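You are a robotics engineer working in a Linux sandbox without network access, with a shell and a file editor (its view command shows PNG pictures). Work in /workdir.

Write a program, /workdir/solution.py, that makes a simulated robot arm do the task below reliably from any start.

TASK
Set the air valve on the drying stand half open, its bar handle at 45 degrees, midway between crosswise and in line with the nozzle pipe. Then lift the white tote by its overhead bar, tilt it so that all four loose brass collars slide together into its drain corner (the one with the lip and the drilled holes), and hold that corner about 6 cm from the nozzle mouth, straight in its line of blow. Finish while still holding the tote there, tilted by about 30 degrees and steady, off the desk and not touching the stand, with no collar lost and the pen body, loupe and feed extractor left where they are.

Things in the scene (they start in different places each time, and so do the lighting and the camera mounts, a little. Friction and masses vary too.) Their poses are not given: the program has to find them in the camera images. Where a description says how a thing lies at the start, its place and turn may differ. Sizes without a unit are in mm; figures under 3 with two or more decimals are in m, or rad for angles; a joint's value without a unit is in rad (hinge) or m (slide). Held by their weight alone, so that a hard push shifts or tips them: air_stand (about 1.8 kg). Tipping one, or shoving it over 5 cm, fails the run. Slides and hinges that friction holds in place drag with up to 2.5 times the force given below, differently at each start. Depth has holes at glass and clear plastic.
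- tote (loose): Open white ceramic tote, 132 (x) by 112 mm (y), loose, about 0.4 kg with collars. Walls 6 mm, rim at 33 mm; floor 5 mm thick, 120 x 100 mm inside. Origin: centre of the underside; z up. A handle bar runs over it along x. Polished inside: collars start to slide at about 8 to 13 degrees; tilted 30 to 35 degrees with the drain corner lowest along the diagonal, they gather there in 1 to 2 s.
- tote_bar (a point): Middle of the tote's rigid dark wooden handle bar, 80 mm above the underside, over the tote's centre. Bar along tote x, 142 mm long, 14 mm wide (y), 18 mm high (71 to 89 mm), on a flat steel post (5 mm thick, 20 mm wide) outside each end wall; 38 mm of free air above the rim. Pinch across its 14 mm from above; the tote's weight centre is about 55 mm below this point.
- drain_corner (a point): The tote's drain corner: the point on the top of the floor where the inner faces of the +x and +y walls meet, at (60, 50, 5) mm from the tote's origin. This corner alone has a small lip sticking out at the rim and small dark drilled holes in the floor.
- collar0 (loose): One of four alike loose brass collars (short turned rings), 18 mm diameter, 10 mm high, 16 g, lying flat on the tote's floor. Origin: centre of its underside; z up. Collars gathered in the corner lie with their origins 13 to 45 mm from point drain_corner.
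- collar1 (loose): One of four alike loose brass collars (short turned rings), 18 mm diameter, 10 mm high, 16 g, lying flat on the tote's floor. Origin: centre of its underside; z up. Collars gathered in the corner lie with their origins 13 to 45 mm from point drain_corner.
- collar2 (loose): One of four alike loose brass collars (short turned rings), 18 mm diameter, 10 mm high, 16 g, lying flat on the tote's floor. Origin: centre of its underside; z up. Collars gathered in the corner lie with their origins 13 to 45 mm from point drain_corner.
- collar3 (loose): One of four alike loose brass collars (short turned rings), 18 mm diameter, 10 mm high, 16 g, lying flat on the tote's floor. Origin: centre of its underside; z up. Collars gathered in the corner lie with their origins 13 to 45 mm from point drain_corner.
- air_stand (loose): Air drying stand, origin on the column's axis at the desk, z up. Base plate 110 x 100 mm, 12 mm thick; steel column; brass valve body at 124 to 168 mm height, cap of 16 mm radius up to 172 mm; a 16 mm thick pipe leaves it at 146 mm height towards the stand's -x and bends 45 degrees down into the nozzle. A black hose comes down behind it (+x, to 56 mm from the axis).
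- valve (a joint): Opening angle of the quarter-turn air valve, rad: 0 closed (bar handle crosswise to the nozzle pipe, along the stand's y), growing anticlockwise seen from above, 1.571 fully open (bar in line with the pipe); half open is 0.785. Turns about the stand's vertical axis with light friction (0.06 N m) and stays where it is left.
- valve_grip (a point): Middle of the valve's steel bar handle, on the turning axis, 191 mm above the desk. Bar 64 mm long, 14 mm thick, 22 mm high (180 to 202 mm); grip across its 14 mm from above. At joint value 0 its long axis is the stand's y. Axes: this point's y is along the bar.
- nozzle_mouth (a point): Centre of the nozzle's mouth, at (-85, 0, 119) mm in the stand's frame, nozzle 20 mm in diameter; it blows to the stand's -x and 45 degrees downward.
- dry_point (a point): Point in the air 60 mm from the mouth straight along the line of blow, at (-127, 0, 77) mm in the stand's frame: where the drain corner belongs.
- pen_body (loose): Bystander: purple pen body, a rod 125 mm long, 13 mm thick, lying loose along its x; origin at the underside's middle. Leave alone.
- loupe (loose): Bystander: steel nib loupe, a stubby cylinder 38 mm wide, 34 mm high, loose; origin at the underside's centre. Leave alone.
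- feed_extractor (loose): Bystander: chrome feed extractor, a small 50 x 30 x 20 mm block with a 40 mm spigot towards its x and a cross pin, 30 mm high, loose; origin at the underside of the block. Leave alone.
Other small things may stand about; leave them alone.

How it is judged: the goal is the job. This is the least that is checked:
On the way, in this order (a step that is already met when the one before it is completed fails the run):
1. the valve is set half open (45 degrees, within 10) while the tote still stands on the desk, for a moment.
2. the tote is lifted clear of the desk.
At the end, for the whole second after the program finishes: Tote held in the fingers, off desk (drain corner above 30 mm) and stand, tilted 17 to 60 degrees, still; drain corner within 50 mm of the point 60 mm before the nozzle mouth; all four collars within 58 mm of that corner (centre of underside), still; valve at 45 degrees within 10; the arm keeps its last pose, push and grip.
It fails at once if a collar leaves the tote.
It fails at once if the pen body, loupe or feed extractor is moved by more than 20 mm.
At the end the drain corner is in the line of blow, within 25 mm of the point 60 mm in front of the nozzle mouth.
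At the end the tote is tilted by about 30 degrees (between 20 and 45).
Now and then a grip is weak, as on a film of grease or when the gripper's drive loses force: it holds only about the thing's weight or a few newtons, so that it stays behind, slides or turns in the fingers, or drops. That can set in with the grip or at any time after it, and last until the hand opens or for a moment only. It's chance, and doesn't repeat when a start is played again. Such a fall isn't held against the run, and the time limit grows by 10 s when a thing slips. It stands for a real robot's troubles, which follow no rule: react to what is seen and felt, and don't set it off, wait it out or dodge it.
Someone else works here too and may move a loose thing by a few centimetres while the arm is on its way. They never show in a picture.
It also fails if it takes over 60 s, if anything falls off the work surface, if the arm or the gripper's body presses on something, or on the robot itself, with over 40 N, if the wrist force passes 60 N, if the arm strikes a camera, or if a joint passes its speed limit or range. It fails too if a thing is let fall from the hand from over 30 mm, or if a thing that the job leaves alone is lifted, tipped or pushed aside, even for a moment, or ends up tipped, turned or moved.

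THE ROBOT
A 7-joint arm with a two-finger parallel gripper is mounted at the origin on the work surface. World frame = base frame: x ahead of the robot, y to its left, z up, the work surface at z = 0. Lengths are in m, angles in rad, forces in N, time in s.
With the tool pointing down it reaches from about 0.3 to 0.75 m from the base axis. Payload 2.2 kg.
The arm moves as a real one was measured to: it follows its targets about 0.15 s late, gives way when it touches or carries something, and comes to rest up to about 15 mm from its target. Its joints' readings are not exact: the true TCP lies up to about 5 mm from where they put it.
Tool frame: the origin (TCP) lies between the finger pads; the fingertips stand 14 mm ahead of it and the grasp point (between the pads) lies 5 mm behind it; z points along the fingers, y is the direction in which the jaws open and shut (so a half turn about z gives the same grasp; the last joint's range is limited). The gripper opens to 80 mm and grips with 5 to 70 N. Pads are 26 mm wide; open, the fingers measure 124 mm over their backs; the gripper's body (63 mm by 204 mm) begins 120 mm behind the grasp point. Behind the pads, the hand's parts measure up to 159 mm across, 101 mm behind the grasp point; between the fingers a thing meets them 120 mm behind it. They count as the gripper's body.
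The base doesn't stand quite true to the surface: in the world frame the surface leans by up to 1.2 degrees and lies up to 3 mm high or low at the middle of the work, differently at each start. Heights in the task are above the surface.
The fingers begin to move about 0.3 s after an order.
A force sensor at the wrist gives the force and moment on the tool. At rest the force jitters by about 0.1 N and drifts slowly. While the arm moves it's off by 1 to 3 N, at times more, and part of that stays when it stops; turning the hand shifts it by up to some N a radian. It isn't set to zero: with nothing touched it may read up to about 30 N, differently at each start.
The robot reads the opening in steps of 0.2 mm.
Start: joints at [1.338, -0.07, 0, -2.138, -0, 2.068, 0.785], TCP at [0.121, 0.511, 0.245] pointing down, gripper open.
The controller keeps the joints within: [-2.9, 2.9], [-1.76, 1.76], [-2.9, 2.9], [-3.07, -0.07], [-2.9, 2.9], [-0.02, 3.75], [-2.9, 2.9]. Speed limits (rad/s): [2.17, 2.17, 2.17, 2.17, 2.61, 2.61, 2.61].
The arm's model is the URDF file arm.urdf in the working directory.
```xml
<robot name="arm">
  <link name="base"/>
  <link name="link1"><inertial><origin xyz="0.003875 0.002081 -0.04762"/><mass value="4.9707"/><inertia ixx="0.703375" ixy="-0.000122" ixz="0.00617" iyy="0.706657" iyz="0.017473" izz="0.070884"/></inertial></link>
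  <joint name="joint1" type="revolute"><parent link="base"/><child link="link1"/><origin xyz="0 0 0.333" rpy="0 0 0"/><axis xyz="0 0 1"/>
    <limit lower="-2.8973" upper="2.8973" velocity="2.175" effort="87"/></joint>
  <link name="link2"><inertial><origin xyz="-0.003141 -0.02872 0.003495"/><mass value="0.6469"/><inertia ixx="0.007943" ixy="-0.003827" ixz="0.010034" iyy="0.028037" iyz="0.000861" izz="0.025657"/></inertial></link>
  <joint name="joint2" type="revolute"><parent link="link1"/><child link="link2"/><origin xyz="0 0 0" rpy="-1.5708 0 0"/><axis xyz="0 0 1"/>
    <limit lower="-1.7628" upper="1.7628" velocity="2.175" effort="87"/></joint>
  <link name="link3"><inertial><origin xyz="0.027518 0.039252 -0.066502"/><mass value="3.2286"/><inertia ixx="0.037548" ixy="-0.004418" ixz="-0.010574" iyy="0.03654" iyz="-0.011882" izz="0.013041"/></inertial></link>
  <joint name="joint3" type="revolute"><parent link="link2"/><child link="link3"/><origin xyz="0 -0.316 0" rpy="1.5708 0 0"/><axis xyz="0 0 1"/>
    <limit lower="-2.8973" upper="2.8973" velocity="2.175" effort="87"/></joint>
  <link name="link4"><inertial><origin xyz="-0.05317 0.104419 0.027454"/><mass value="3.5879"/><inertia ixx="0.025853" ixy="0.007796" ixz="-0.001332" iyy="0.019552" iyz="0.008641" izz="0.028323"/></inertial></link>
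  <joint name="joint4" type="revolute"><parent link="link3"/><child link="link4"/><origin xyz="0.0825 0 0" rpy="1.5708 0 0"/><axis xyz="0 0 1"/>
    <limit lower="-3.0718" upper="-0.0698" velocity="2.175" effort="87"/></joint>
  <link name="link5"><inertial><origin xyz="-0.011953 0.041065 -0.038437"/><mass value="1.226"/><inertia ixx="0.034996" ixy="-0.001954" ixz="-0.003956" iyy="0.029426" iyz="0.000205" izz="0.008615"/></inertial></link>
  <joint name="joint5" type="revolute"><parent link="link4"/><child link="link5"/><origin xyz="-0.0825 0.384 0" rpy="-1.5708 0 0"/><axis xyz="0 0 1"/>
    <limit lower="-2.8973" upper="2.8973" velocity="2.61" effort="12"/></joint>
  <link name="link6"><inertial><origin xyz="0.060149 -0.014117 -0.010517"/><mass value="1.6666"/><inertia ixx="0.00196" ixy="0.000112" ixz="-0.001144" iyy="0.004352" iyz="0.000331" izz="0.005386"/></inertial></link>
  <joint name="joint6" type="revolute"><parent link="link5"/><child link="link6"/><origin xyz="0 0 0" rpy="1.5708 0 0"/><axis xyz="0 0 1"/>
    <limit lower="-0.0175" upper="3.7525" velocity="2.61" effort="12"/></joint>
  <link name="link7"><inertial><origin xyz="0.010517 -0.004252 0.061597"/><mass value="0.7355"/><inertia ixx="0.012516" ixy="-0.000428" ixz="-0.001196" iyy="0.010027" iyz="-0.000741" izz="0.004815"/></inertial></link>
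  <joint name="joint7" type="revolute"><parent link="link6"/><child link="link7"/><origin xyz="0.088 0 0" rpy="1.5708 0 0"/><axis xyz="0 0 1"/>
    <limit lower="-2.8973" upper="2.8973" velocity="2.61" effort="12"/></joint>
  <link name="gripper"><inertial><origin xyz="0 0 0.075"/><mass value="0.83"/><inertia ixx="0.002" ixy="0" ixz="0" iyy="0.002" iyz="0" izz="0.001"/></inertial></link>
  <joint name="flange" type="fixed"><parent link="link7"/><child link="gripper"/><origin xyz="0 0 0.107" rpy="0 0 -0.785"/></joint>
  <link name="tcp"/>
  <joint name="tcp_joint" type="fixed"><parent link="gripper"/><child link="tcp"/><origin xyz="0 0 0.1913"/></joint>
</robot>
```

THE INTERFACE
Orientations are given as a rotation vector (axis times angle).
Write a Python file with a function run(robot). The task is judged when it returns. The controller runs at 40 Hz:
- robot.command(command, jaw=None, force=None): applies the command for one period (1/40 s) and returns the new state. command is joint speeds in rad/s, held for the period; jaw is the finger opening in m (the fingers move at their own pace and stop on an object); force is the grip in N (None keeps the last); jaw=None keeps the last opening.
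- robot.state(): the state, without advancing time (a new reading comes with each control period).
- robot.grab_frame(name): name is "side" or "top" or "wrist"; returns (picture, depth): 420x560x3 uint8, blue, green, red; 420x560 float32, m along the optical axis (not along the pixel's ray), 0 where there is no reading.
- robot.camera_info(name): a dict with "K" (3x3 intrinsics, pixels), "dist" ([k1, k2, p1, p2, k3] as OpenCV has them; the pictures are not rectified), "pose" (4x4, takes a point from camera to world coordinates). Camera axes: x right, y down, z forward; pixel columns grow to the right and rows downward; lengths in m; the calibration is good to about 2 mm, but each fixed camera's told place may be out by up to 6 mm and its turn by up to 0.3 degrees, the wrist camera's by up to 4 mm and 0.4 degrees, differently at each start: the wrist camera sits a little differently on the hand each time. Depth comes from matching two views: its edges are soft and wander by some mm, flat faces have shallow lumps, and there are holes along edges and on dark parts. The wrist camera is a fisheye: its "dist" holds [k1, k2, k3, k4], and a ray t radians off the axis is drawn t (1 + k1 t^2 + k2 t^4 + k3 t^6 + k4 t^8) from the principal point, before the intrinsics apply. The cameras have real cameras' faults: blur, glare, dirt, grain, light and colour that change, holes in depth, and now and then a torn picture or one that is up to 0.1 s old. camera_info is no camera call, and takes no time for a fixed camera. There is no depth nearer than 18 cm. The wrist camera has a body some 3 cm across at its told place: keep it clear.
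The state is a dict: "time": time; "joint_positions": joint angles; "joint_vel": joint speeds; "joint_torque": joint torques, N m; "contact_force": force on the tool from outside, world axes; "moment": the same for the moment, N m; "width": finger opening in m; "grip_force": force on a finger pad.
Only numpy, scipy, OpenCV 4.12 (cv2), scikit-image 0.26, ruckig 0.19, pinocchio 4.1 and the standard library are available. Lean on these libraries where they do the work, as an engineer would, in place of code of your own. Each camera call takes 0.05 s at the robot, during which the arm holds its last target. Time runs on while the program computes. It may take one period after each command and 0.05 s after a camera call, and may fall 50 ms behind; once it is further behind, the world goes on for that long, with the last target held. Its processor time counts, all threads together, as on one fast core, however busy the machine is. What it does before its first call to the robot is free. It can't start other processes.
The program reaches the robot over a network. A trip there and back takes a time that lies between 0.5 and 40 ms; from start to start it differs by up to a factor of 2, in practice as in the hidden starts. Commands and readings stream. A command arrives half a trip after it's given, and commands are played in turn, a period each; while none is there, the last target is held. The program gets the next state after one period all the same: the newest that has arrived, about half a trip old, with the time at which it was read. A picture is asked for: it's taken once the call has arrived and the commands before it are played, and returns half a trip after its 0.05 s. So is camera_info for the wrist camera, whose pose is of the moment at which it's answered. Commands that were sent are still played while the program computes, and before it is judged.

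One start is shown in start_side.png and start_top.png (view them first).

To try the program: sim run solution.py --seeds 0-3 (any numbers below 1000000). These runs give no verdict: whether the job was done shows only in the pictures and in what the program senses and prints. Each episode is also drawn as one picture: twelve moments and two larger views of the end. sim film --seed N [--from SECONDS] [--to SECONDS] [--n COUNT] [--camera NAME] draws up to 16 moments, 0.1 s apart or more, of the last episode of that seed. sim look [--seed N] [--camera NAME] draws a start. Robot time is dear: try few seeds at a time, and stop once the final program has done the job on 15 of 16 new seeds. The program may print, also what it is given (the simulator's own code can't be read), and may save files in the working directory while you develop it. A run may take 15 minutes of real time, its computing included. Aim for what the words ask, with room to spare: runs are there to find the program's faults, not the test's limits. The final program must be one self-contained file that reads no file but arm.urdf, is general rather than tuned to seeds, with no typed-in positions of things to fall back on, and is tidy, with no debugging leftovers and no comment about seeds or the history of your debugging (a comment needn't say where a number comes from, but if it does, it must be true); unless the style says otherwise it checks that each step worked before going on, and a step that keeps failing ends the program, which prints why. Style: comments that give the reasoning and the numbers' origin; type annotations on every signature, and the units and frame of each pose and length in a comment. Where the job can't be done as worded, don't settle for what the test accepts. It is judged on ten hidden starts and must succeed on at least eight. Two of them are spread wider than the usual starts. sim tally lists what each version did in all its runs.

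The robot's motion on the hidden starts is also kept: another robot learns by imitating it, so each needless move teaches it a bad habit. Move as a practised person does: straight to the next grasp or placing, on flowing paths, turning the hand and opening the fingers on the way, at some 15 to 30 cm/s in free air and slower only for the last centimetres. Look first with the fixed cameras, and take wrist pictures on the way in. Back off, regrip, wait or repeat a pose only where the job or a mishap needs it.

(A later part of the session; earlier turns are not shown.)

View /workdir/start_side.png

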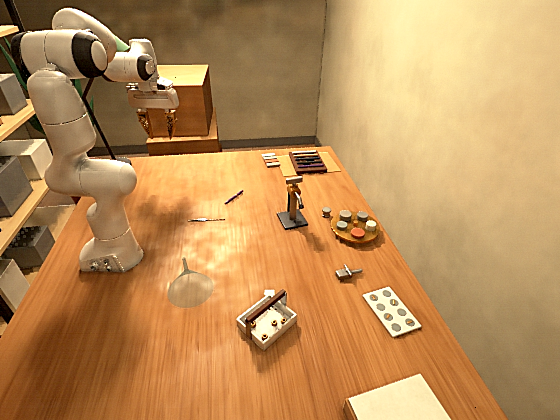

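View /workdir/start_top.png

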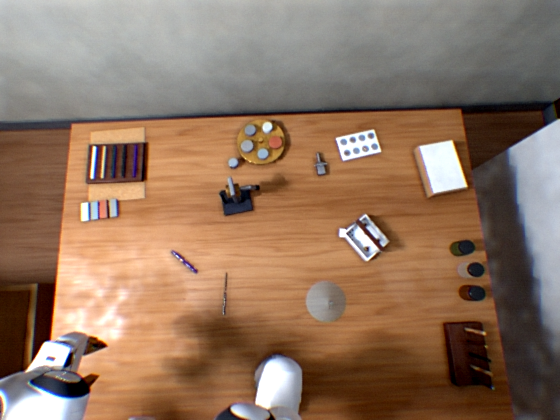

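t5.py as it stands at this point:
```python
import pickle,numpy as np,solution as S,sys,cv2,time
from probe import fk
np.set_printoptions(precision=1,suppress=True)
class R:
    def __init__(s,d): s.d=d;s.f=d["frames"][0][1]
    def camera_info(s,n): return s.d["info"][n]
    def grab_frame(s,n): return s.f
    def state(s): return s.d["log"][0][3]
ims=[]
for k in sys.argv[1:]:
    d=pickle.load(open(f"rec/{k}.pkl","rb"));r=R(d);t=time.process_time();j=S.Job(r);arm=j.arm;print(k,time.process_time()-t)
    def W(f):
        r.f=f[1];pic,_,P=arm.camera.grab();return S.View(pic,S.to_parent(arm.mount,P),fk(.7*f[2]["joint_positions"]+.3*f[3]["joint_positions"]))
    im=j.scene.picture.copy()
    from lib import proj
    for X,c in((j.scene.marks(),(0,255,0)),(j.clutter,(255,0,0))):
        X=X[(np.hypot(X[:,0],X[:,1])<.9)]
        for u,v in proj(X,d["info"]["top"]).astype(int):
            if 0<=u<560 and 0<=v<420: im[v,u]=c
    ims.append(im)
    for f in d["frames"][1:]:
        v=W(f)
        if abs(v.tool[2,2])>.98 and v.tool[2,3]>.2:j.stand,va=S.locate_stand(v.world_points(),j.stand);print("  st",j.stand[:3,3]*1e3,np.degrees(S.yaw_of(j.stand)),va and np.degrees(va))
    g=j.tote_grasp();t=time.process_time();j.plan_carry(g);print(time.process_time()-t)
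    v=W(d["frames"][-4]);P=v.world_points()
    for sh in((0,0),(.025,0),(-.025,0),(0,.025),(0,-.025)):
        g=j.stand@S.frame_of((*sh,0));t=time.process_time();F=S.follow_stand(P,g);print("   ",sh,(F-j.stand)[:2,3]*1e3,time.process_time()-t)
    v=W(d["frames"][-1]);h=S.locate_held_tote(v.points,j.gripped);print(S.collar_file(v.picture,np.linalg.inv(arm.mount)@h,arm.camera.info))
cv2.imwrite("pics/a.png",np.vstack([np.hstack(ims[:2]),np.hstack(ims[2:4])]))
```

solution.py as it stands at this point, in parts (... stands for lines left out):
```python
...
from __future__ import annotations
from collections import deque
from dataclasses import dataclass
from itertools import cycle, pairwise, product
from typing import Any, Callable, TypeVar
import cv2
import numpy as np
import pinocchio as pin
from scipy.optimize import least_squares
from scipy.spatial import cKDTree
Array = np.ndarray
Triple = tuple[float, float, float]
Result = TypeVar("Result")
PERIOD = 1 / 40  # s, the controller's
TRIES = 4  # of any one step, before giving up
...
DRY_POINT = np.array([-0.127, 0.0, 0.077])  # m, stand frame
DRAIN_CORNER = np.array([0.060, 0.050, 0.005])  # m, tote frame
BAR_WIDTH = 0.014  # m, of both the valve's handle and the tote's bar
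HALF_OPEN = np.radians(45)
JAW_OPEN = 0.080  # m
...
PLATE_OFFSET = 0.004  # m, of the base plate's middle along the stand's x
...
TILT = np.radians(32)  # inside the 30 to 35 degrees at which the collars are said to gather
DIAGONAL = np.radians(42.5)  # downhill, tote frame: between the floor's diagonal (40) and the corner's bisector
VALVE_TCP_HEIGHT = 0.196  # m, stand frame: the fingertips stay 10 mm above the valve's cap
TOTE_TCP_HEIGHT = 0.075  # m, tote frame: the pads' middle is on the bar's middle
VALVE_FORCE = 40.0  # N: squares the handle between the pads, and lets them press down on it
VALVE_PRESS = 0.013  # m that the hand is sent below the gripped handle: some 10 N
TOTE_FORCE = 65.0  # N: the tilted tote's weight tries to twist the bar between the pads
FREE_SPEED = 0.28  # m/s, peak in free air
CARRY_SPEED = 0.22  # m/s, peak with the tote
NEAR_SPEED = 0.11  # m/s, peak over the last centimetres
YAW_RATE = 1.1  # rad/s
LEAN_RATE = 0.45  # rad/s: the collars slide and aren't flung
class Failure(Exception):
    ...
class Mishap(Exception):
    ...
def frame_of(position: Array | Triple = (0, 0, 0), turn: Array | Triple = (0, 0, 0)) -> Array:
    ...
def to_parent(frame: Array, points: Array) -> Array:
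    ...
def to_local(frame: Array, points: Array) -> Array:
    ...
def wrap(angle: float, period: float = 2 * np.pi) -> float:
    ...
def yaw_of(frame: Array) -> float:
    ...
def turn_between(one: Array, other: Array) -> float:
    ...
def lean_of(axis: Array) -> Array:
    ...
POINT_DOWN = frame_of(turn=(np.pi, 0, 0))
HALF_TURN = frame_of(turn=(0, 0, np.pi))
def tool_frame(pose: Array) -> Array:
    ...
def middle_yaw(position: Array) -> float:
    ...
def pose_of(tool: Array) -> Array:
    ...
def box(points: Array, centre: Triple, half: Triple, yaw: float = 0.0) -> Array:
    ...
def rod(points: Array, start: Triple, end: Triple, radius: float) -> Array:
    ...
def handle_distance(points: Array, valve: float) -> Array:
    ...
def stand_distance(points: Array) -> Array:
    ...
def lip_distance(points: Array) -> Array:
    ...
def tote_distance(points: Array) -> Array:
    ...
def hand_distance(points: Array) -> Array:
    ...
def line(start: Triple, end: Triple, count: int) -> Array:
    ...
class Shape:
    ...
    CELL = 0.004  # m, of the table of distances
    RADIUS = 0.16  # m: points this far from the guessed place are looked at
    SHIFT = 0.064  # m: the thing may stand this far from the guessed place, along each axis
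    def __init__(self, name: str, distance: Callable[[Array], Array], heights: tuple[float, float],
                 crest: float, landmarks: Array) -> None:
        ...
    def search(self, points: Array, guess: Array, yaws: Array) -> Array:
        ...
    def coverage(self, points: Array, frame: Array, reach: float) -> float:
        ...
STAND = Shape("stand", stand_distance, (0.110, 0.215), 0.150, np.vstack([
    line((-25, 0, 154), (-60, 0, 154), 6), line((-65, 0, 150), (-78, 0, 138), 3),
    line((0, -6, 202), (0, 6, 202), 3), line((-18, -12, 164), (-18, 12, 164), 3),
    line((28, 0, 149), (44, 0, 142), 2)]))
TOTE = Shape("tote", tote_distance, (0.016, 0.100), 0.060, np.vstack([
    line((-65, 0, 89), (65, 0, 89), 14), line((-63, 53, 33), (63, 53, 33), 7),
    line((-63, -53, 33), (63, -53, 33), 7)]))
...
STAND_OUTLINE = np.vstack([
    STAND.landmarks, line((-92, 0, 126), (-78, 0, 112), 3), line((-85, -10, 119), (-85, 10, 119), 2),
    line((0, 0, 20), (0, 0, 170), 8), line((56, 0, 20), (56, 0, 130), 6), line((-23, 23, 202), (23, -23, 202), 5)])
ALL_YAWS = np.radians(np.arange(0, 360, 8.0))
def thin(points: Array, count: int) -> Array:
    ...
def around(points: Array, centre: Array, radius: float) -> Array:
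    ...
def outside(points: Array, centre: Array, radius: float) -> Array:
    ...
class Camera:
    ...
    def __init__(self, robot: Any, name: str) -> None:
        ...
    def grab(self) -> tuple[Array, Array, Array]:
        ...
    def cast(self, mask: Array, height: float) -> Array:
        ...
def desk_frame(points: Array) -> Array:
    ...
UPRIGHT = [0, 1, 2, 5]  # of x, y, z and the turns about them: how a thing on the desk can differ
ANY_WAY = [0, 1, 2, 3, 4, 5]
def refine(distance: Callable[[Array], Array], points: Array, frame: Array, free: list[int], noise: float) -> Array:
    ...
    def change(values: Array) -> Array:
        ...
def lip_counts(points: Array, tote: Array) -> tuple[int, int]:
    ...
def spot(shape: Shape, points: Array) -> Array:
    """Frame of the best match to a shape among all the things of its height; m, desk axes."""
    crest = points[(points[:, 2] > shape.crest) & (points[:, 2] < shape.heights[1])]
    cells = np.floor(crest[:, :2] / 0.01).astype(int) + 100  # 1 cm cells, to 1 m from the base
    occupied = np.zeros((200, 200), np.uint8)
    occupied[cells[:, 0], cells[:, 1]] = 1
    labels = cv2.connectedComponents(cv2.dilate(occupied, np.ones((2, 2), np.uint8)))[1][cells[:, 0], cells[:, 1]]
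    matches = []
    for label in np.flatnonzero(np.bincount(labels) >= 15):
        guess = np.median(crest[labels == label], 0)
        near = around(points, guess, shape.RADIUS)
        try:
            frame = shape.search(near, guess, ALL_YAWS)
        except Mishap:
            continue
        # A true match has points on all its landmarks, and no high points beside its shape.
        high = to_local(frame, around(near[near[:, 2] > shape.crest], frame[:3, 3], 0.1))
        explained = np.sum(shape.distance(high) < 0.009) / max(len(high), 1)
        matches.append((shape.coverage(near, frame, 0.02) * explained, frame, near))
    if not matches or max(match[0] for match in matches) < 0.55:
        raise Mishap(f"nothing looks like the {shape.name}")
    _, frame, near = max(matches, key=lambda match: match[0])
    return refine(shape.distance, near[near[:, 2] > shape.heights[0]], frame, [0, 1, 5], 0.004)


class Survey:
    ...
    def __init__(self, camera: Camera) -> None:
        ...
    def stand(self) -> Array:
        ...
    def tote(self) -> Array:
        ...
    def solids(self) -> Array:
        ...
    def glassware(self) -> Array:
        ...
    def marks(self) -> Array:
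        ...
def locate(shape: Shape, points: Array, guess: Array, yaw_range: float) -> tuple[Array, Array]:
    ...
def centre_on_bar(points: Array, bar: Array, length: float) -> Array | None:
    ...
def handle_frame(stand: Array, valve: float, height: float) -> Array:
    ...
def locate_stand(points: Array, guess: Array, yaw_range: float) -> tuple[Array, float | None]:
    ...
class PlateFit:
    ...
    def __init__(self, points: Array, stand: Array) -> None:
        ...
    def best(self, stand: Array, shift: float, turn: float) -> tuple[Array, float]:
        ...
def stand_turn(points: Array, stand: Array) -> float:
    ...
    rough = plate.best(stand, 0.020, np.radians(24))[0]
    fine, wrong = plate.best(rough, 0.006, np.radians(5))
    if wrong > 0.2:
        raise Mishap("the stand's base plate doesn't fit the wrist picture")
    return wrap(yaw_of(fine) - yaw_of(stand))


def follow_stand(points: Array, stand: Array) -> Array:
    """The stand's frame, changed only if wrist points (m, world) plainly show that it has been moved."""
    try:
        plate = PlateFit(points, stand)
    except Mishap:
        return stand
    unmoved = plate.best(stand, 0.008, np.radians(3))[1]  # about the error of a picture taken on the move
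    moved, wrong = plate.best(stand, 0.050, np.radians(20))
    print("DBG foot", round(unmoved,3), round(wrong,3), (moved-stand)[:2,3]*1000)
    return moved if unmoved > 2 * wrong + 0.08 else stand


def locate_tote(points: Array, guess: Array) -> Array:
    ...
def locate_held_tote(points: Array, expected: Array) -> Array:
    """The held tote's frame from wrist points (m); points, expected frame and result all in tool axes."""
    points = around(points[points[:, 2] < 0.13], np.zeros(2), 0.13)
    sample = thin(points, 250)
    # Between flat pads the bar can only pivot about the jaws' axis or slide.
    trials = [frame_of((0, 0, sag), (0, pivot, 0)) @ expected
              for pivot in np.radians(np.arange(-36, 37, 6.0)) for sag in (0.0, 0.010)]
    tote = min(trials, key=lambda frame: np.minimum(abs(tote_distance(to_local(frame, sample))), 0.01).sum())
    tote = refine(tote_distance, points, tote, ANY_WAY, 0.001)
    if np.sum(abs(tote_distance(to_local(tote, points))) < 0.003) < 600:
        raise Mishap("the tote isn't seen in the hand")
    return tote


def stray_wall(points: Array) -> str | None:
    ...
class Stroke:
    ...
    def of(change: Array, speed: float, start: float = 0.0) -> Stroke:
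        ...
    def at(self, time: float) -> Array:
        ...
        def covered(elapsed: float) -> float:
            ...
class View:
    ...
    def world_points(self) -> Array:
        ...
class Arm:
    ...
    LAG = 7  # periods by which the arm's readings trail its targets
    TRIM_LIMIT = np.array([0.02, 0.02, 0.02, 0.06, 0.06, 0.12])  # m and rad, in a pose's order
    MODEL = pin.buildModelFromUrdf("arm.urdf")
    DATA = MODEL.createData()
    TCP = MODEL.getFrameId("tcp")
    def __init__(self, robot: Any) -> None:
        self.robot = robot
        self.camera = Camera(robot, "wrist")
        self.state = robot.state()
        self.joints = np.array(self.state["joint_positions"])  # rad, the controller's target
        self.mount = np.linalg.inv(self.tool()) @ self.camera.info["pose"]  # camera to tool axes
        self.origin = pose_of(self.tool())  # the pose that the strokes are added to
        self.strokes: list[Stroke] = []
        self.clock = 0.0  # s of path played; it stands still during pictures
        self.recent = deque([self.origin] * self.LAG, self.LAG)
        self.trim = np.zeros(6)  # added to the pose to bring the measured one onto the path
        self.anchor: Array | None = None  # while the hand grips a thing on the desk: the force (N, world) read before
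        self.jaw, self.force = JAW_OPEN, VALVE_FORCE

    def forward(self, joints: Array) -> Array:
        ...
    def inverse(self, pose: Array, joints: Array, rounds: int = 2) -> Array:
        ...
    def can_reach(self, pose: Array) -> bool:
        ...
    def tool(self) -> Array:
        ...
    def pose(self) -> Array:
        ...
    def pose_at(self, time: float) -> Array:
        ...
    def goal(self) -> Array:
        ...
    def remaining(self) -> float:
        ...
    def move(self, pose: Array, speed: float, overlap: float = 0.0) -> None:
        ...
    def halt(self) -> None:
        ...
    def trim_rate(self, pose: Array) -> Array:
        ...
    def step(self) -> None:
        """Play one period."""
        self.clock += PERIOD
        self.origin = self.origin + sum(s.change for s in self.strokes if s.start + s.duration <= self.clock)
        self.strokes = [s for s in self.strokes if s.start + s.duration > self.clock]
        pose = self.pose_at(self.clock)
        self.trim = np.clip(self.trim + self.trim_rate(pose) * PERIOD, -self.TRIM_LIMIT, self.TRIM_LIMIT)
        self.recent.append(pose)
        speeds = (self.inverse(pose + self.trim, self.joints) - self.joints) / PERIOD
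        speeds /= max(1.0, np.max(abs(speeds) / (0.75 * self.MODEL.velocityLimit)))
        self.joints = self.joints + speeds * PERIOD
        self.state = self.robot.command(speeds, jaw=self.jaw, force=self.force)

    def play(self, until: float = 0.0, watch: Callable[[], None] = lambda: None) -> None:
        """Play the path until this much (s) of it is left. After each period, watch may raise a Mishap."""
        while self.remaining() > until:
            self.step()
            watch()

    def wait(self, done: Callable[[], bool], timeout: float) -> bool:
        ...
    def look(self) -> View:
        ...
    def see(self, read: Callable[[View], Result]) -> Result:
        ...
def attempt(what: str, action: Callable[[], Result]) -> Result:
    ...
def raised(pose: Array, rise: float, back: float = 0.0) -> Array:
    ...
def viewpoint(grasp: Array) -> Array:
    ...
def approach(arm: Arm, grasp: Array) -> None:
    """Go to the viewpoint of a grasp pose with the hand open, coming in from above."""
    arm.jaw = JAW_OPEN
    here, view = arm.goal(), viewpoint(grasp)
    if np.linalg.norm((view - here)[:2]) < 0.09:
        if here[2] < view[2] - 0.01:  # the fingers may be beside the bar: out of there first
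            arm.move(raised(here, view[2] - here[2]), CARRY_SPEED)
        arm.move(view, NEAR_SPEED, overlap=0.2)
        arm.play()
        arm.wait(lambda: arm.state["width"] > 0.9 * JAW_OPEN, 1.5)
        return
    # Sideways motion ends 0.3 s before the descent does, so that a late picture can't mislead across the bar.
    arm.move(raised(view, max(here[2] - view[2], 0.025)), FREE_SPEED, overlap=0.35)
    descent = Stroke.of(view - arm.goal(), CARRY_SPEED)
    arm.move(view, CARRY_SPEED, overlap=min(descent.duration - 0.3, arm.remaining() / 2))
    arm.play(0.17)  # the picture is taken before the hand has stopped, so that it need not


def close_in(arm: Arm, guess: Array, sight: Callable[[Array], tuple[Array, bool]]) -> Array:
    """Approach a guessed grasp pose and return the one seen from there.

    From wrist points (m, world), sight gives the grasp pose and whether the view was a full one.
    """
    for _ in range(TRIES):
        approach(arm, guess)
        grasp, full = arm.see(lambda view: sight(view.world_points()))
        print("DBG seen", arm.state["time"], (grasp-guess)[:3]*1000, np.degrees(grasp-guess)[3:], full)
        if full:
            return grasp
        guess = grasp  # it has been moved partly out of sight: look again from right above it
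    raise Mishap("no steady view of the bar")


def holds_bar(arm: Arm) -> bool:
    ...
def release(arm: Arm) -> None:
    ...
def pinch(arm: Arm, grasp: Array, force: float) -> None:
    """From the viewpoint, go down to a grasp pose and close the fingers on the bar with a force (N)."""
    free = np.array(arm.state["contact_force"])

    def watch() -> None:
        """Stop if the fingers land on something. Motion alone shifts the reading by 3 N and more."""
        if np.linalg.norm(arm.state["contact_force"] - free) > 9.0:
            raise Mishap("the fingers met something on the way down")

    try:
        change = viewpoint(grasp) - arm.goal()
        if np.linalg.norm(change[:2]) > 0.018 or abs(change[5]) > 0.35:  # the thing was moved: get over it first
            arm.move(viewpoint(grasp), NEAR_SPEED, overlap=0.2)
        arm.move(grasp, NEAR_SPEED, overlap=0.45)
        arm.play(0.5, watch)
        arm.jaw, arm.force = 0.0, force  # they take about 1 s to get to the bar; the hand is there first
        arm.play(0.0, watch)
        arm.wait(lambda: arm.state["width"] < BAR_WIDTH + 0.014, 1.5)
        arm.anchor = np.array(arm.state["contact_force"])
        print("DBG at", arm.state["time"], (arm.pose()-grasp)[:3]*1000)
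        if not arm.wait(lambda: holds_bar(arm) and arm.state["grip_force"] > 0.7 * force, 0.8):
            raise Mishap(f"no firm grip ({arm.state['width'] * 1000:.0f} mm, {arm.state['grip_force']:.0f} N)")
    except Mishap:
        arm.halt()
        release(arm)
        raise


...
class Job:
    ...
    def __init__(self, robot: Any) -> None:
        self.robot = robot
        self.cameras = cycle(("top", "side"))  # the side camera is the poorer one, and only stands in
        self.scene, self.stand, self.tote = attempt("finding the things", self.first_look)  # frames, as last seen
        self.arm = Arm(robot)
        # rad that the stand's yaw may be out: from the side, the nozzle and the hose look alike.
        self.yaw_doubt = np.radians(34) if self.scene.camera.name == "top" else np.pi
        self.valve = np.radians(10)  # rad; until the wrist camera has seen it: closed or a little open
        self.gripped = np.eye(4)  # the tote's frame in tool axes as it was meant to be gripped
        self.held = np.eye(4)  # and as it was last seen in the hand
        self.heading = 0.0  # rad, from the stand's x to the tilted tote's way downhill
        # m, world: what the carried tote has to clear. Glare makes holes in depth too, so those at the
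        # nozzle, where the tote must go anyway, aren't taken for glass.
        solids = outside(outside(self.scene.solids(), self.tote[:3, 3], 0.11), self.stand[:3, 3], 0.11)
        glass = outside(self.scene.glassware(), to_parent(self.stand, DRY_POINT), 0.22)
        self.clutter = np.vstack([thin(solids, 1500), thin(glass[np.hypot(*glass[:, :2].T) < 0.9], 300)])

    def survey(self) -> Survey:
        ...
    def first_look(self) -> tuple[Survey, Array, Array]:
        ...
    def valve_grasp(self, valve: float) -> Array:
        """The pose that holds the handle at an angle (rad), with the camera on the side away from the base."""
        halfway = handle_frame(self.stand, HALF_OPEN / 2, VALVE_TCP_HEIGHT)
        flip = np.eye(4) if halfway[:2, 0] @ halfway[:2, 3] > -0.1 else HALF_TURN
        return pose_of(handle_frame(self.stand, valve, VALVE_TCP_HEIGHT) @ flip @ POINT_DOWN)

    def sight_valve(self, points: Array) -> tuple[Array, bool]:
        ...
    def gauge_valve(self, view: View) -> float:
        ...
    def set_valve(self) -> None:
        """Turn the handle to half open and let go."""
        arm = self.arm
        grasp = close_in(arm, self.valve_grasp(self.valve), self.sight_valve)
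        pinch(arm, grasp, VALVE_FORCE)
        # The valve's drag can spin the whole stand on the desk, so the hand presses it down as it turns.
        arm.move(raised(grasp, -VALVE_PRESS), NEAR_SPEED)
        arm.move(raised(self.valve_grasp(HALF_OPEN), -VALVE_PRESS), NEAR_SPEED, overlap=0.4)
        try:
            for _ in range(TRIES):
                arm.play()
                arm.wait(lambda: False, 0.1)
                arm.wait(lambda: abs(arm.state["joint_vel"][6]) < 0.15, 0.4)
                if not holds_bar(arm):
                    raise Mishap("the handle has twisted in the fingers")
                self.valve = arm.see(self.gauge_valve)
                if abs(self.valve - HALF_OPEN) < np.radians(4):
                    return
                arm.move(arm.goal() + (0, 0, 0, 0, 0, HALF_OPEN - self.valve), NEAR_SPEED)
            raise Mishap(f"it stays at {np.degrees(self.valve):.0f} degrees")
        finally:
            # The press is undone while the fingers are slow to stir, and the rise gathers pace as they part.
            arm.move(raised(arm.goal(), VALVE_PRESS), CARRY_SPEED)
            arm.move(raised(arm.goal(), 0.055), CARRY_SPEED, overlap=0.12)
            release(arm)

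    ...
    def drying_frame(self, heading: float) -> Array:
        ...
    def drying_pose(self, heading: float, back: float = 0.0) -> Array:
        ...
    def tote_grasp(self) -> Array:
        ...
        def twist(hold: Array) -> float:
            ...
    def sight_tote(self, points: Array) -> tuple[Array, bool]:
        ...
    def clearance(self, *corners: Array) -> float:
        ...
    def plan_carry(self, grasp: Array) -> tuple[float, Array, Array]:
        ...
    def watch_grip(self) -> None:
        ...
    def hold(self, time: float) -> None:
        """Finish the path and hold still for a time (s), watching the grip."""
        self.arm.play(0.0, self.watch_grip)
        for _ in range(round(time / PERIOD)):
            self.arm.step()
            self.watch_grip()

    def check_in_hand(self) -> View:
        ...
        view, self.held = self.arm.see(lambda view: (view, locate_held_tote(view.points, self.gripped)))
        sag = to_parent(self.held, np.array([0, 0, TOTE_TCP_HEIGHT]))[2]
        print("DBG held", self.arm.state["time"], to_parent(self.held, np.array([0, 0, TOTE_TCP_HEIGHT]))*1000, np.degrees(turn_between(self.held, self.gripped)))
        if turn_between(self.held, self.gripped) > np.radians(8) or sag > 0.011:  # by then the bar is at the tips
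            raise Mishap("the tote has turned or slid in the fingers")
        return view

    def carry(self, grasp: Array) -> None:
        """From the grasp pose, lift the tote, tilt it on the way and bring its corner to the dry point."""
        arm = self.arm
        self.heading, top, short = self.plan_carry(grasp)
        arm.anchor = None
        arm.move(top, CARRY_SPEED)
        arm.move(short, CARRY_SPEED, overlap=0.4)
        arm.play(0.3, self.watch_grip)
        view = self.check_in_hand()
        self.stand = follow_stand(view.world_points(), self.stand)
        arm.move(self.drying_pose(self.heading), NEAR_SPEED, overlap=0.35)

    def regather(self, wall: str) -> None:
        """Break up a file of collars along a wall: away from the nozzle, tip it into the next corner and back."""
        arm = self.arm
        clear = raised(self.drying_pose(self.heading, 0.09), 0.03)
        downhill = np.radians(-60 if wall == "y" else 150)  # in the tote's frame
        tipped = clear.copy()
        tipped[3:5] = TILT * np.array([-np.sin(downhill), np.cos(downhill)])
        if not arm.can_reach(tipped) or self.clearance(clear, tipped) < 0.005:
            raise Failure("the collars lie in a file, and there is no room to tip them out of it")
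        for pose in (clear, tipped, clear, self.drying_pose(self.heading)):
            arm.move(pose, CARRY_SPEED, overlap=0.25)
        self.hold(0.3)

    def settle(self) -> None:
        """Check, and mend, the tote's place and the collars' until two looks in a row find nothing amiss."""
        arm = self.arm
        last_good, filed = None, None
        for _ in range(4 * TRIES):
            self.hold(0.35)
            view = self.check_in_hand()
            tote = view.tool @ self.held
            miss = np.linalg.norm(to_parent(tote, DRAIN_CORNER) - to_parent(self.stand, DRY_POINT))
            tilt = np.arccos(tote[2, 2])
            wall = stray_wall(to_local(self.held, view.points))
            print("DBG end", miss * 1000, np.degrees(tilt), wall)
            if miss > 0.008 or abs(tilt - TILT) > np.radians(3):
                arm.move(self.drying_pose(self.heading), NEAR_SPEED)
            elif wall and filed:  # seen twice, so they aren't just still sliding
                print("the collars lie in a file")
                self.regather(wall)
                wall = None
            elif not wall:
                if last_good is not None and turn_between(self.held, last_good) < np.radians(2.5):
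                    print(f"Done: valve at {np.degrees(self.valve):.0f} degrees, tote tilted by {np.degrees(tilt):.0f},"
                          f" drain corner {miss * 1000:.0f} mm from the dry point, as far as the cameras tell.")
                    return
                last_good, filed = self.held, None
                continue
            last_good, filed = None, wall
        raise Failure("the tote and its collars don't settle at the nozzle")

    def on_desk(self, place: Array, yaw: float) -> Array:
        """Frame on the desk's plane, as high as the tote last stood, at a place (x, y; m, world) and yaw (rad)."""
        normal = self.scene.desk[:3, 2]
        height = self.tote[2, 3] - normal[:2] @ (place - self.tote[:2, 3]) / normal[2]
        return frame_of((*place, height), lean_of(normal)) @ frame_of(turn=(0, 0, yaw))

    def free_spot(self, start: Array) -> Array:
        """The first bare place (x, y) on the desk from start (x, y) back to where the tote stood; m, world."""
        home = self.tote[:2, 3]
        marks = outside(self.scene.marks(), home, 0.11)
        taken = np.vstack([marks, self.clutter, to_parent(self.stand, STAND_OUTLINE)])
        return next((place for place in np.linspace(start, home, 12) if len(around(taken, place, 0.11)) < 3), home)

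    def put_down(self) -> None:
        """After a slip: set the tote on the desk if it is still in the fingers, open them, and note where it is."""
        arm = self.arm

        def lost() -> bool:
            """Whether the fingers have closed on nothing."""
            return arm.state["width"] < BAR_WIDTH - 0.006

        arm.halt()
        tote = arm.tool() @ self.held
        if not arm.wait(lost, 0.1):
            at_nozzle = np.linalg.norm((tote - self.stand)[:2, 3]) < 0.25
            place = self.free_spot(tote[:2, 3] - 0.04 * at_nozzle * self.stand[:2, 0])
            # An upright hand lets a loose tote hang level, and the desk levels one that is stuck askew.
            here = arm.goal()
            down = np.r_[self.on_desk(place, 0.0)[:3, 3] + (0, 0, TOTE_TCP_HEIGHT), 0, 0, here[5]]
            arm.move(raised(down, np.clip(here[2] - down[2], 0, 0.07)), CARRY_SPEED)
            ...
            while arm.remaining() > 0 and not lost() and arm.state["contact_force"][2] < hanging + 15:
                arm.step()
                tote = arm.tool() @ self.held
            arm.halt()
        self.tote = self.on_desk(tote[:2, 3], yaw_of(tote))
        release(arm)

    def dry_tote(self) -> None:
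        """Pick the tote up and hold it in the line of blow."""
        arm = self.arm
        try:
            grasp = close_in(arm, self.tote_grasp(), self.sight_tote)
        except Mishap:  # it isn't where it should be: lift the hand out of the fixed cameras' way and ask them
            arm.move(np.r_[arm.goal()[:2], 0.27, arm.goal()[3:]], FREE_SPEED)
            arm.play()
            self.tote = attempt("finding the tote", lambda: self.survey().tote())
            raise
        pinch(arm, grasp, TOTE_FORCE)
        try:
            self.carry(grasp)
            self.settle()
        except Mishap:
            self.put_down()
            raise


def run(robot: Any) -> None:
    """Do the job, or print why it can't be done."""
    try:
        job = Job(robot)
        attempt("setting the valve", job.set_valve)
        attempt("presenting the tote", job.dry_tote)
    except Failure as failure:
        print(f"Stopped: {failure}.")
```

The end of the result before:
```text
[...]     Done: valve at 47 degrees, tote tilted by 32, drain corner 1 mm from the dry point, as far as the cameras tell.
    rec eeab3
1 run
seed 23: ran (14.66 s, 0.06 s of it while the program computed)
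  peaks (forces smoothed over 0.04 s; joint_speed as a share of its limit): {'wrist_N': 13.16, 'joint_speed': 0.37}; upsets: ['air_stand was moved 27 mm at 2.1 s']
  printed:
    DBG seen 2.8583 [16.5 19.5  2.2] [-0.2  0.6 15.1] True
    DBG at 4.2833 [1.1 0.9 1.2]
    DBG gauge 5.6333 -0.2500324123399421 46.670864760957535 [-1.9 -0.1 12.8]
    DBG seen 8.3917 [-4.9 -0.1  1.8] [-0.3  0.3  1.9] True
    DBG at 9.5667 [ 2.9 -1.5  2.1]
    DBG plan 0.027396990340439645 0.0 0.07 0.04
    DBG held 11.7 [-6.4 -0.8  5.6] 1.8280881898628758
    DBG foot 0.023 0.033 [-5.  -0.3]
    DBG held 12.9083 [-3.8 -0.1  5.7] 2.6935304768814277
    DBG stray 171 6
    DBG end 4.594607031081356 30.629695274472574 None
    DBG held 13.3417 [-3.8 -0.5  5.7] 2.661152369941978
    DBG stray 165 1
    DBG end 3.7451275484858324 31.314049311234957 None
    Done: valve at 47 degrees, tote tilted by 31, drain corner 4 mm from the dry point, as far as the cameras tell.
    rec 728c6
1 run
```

```bash
cd /workdir; python - <<'E'
exec(open("ed.py").read())
rep('''        grasp, full = arm.see(lambda view: sight(view.world_points()))
''','''        grasp, full = arm.see(lambda view: sight(view.world_points()))
        if grasp[2] < guess[2] - 0.006:  # on the way down, a stale picture makes things seem too low
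            grasp, full = arm.see(lambda view: sight(view.world_points()))
''')
rep('''        view = self.check_in_hand()
        self.stand = follow_stand(view.world_points(), self.stand)
        arm.move(''','''        if moved_stand(self.check_in_hand().world_points(), self.stand) is not None:
            self.hold(0.4)  # a stale picture taken on the move looks just the same, so ask again at rest
            self.follow_stand(arm.look())
        arm.move(''')
rep('''def follow_stand(points: Array, stand: Array) -> Array:
    """The stand's frame, changed only if wrist points (m, world) plainly show that it has been moved."""''','''def moved_stand(points: Array, stand: Array) -> Array | None:
    """The stand's new frame, only if wrist points (m, world) plainly show that it has left its last known one."""''')
rep('''    except Mishap:
        return stand
''','''    except Mishap:
        return None
''')
rep("return moved if unmoved > 2 * wrong + 0.08 else stand","return moved if unmoved > 2 * wrong + 0.08 else None")
rep('''    def carry(self''','''    def follow_stand(self, view: View) -> None:
        """Update the stand if a view taken at rest shows that somebody has moved it."""
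        moved = moved_stand(view.world_points(), self.stand)
        if moved is not None:
            print("the stand has been moved")
            self.stand = moved

    def carry(self''')
between("    def regather(","    def on_desk(",'''    def regather(self, wall: str) -> None:
        """Break up a file of collars along a wall: away from the nozzle, tip it into the next corner and back."""
        arm = self.arm
        downhill = np.radians(-60 if wall == "y" else 150)  # in the tote's frame
        for back, rise in ((0.09, 0.03), (0.06, 0.08), (0.14, 0.08)):  # m
            clear = raised(self.drying_pose(self.heading, back), rise)
            tipped = clear.copy()
            tipped[3:5] = TILT * np.array([-np.sin(downhill), np.cos(downhill)]) * np.sign(self.gripped[0, 0])
            if arm.can_reach(tipped) and self.clearance(arm.goal(), clear, tipped) > 0.01:
                for pose in (clear, tipped, clear, self.drying_pose(self.heading)):
                    arm.move(pose, CARRY_SPEED, overlap=0.25)
                return
        raise Failure("the collars lie in a file, and there is no room to tip them out of it")

    def settle(self) -> tuple[float, float]:
        """Check, and mend, the tote's place and the collars' until two looks in a row agree that all is well.

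        Returns the drain corner's distance (m) from the dry point and the tote's tilt (rad).
        """
        arm = self.arm
        earlier: Array | None = None  # how the tote sat in the hand at the last look, if it was in place then
        earlier_wall, regathered = None, 0
        for _ in range(4 * TRIES):
            arm.trimming = earlier is None  # once in place, come to a dead stop
            self.hold(0.35)
            view = self.check_in_hand()
            self.follow_stand(view)
            tote = view.tool @ self.held
            miss = float(np.linalg.norm(to_parent(tote, DRAIN_CORNER) - to_parent(self.stand, DRY_POINT)))
            tilt = float(np.arccos(tote[2, 2]))
            wall = stray_wall(to_local(self.held, view.points))
            print("DBG end", miss * 1000, np.degrees(tilt), wall)
            if miss > 0.009 or abs(tilt - TILT) > np.radians(3):
                arm.move(self.drying_pose(self.heading), NEAR_SPEED)
                earlier = None
            elif earlier is None or wall != earlier_wall:  # one look can't tell a file from collars still sliding
                earlier, earlier_wall = self.held, wall
            elif wall is not None:
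                if regathered == TRIES:
                    raise Failure("the collars keep lining up in a file")
                print("the collars lie in a file")
                self.regather(wall)
                earlier, regathered = None, regathered + 1
            elif turn_between(self.held, earlier) < np.radians(2) and abs(self.held[2, 3] - earlier[2, 3]) < 0.0015:
                return miss, tilt
            else:  # it may be creeping in the fingers
                earlier = self.held
        raise Failure("the tote doesn't settle at the nozzle")

''')
rep('''        arm.halt()
        tote = arm.tool() @ self.held
''','''        arm.halt()
        arm.trimming = True
        tote = arm.tool() @ self.held
''')
rep('''        self.trim = np.clip(self.trim + self.trim_rate(pose) * PERIOD, -self.TRIM_LIMIT, self.TRIM_LIMIT)
''','''        if self.trimming:
            self.trim = np.clip(self.trim + self.trim_rate(pose) * PERIOD, -self.TRIM_LIMIT, self.TRIM_LIMIT)
''')
rep("        self.anchor: Array","        self.trimming = True\n        self.anchor: Array")
rep('''    def dry_tote(self) -> None:
        """Pick the tote up and hold it in the line of blow."""''','''    def dry_tote(self) -> tuple[float, float]:
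        """Pick the tote up and hold it in the line of blow; its corner's distance (m) from the dry point and its tilt (rad)."""''')
rep("            self.settle()\n","            return self.settle()\n")
rep('''        attempt("presenting the tote", job.dry_tote)
    except Failure as failure:
        print(f"Stopped: {failure}.")
''','''        miss, tilt = attempt("presenting the tote", job.dry_tote)
    except Failure as failure:
        print(f"Stopped: {failure}.")
    else:
        print(f"Done, as far as the cameras tell: valve at {np.degrees(job.valve):.0f} degrees, tote tilted by "
              f"{np.degrees(tilt):.0f} degrees, drain corner {miss * 1000:.0f} mm from the dry point.")
''')
rep('''        flip = np.eye(4) if halfway[:2, 0] @ halfway[:2, 3] > -0.1 else HALF_TURN
''','''        # The half of the circle that keeps the last joint well inside its range all through the turn.
        flip = np.eye(4) if -2.1 < wrap(yaw_of(halfway) - middle_yaw(halfway[:3, 3])) < np.pi - 2.1 else HALF_TURN
''')
rep('np.radians(34) if self.scene.camera.name','np.radians(50) if self.scene.camera.name')
rep("for sag in (0.0, 0.010)]","for sag in (-0.008, 0.0, 0.010)]")
rep("                arm.play()\n                arm.wait(lambda: False, 0.1)\n","                arm.play(-0.1)\n")
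rep('''        """Play the path until this much (s) of it is left. After each period, watch may raise a Mishap."""
        while self.remaining() > until:
''','''        """Play the path until this much (s) of it is left; if negative, for that long after its end.
        After each period, watch may raise a Mishap."""
        end = self.clock + self.remaining() - until
        while self.clock < end:
''')
rep('''        self.arm.play(0.0, self.watch_grip)
        for _ in range(round(time / PERIOD)):
            self.arm.step()
            self.watch_grip()
''','''        self.arm.play(-time, self.watch_grip)
''')
save()
E
cat > t12.py <<'E'
exec(open("t5.py").read().split("ims=[]")[0])
import builtins,collections
pr=print
for k in "78007 eeab3 75e9c 728c6 01c90 0ada3 d4668 9417f 39e71 7ca07 27a28 6f846".split():
    d=pickle.load(open(f"rec/{k}.pkl","rb"));r=R(d);j=S.Job(r);arm=j.arm
    def W(f):
        r.f=f[1];return S.View(S.to_parent(arm.mount,arm.camera.grab()[2]),fk(.7*f[2]["joint_positions"]+.3*f[3]["joint_positions"]))
    j.sight_valve(W(d["frames"][1]).world_points());S.moved_stand(W(d["frames"][-1]).world_points(),j.stand)
S.print=lambda *a:None
rng=np.random.default_rng(1);C=collections.Counter();j.clutter=np.zeros((0,3));q0=arm.joints.copy();o0=arm.origin.copy()
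class Rb:
    def command(s,c,jaw=None,force=None):
        s.q=s.q+np.array(c)/40;s.v=max(s.v,abs(c).max());s.m=min(s.m,np.min(np.minimum(s.q-arm.MODEL.lowerPositionLimit,arm.MODEL.upperPositionLimit-s.q)))
        return dict(joint_positions=s.q,width=.08,contact_force=np.zeros(3))
for i in range(150):
    while 1:
        s=rng.uniform((.36,.0),(.74,.48));t=rng.uniform((.38,-.42),(.68,-.03))
        if np.hypot(*s)<.78 and np.hypot(*t)<.75 and np.linalg.norm(s-t)>.25:break
    sy,ty=rng.uniform(45,160),rng.uniform(-100,80)
    j.stand=S.frame_of((*s,0),(0,0,np.radians(sy)));j.tote=S.frame_of((*t,0),(0,0,np.radians(ty)))
    rb=Rb();rb.q=q0.copy();rb.v=0;rb.m=9;arm.robot=rb;arm.joints=q0.copy();arm.origin=o0.copy();arm.strokes=[];arm.trimming=False;err=[]
    def go(p,sp=.2):arm.move(p,sp);arm.play();err.append(abs(arm.tool()-S.tool_frame(p)).max())
    g=j.valve_grasp(0);S.approach(arm,g);go(g);go(j.valve_grasp(.785));go(S.raised(arm.goal(),.055));g=j.tote_grasp();S.approach(arm,g);go(g)
    try:
        h,top,sh=j.plan_carry(g);j.heading=h;go(top);go(sh);go(j.drying_pose(h));C[round(np.degrees(h))]+=1
        if max(err)>.003 or rb.m<.08 or rb.v>1.6: pr("bad",s.round(2).tolist(),round(sy),round(ty),(np.array(err)*1e3),round(rb.m,2),round(rb.v,2),arm.joints)
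        for w in "xy":
            try:j.regather(w);arm.strokes=[]
            except S.Failure:C["nore"+w]+=1
    except S.Failure as e:pr(s.round(2).tolist(),round(sy),t.round(2).tolist(),round(ty),e)
pr(C)
E
OMP_NUM_THREADS=1 python t12.py
```

```text
DBG foot 0.011 0.024 [-4.7 -1.6]
DBG foot 0.005 0.01 [-5.1  0.6]
DBG foot 0.024 0.01 [-1.6 -5.8]
DBG foot 0.025 0.023 [0. 0.]
DBG foot 0.016 0.027 [-8.2 -5.7]
DBG foot 0.01 0.014 [-4.3 -3.5]
DBG foot 0.006 0.028 [-0.8 -7. ]
DBG foot 0.009 0.022 [-0.9 -0.4]
DBG foot 0.005 0.022 [-3.4 -5.4]
DBG foot 0.021 0.005 [-5.4  1.5]
DBG foot 0.011 0.019 [-4.6  2.6]
DBG foot 0.011 0.013 [-1.3 -7. ]
bad [0.67, 0.4] 68 -56 [0.  0.  2.1 0.  0.  0.  0. ] 0.4 1.63 [ 0.5  0.9  0.  -0.8 -0.3  1.3  0.9]
bad [0.67, 0.39] 63 -20 [0.  0.  4.4 0.  0.  0.  0. ] 0.4 1.63 [ 0.5  1.   0.  -0.7 -0.3  1.2  0.9]
Counter({0: 150, 'norey': 70, 'norex': 10})
```

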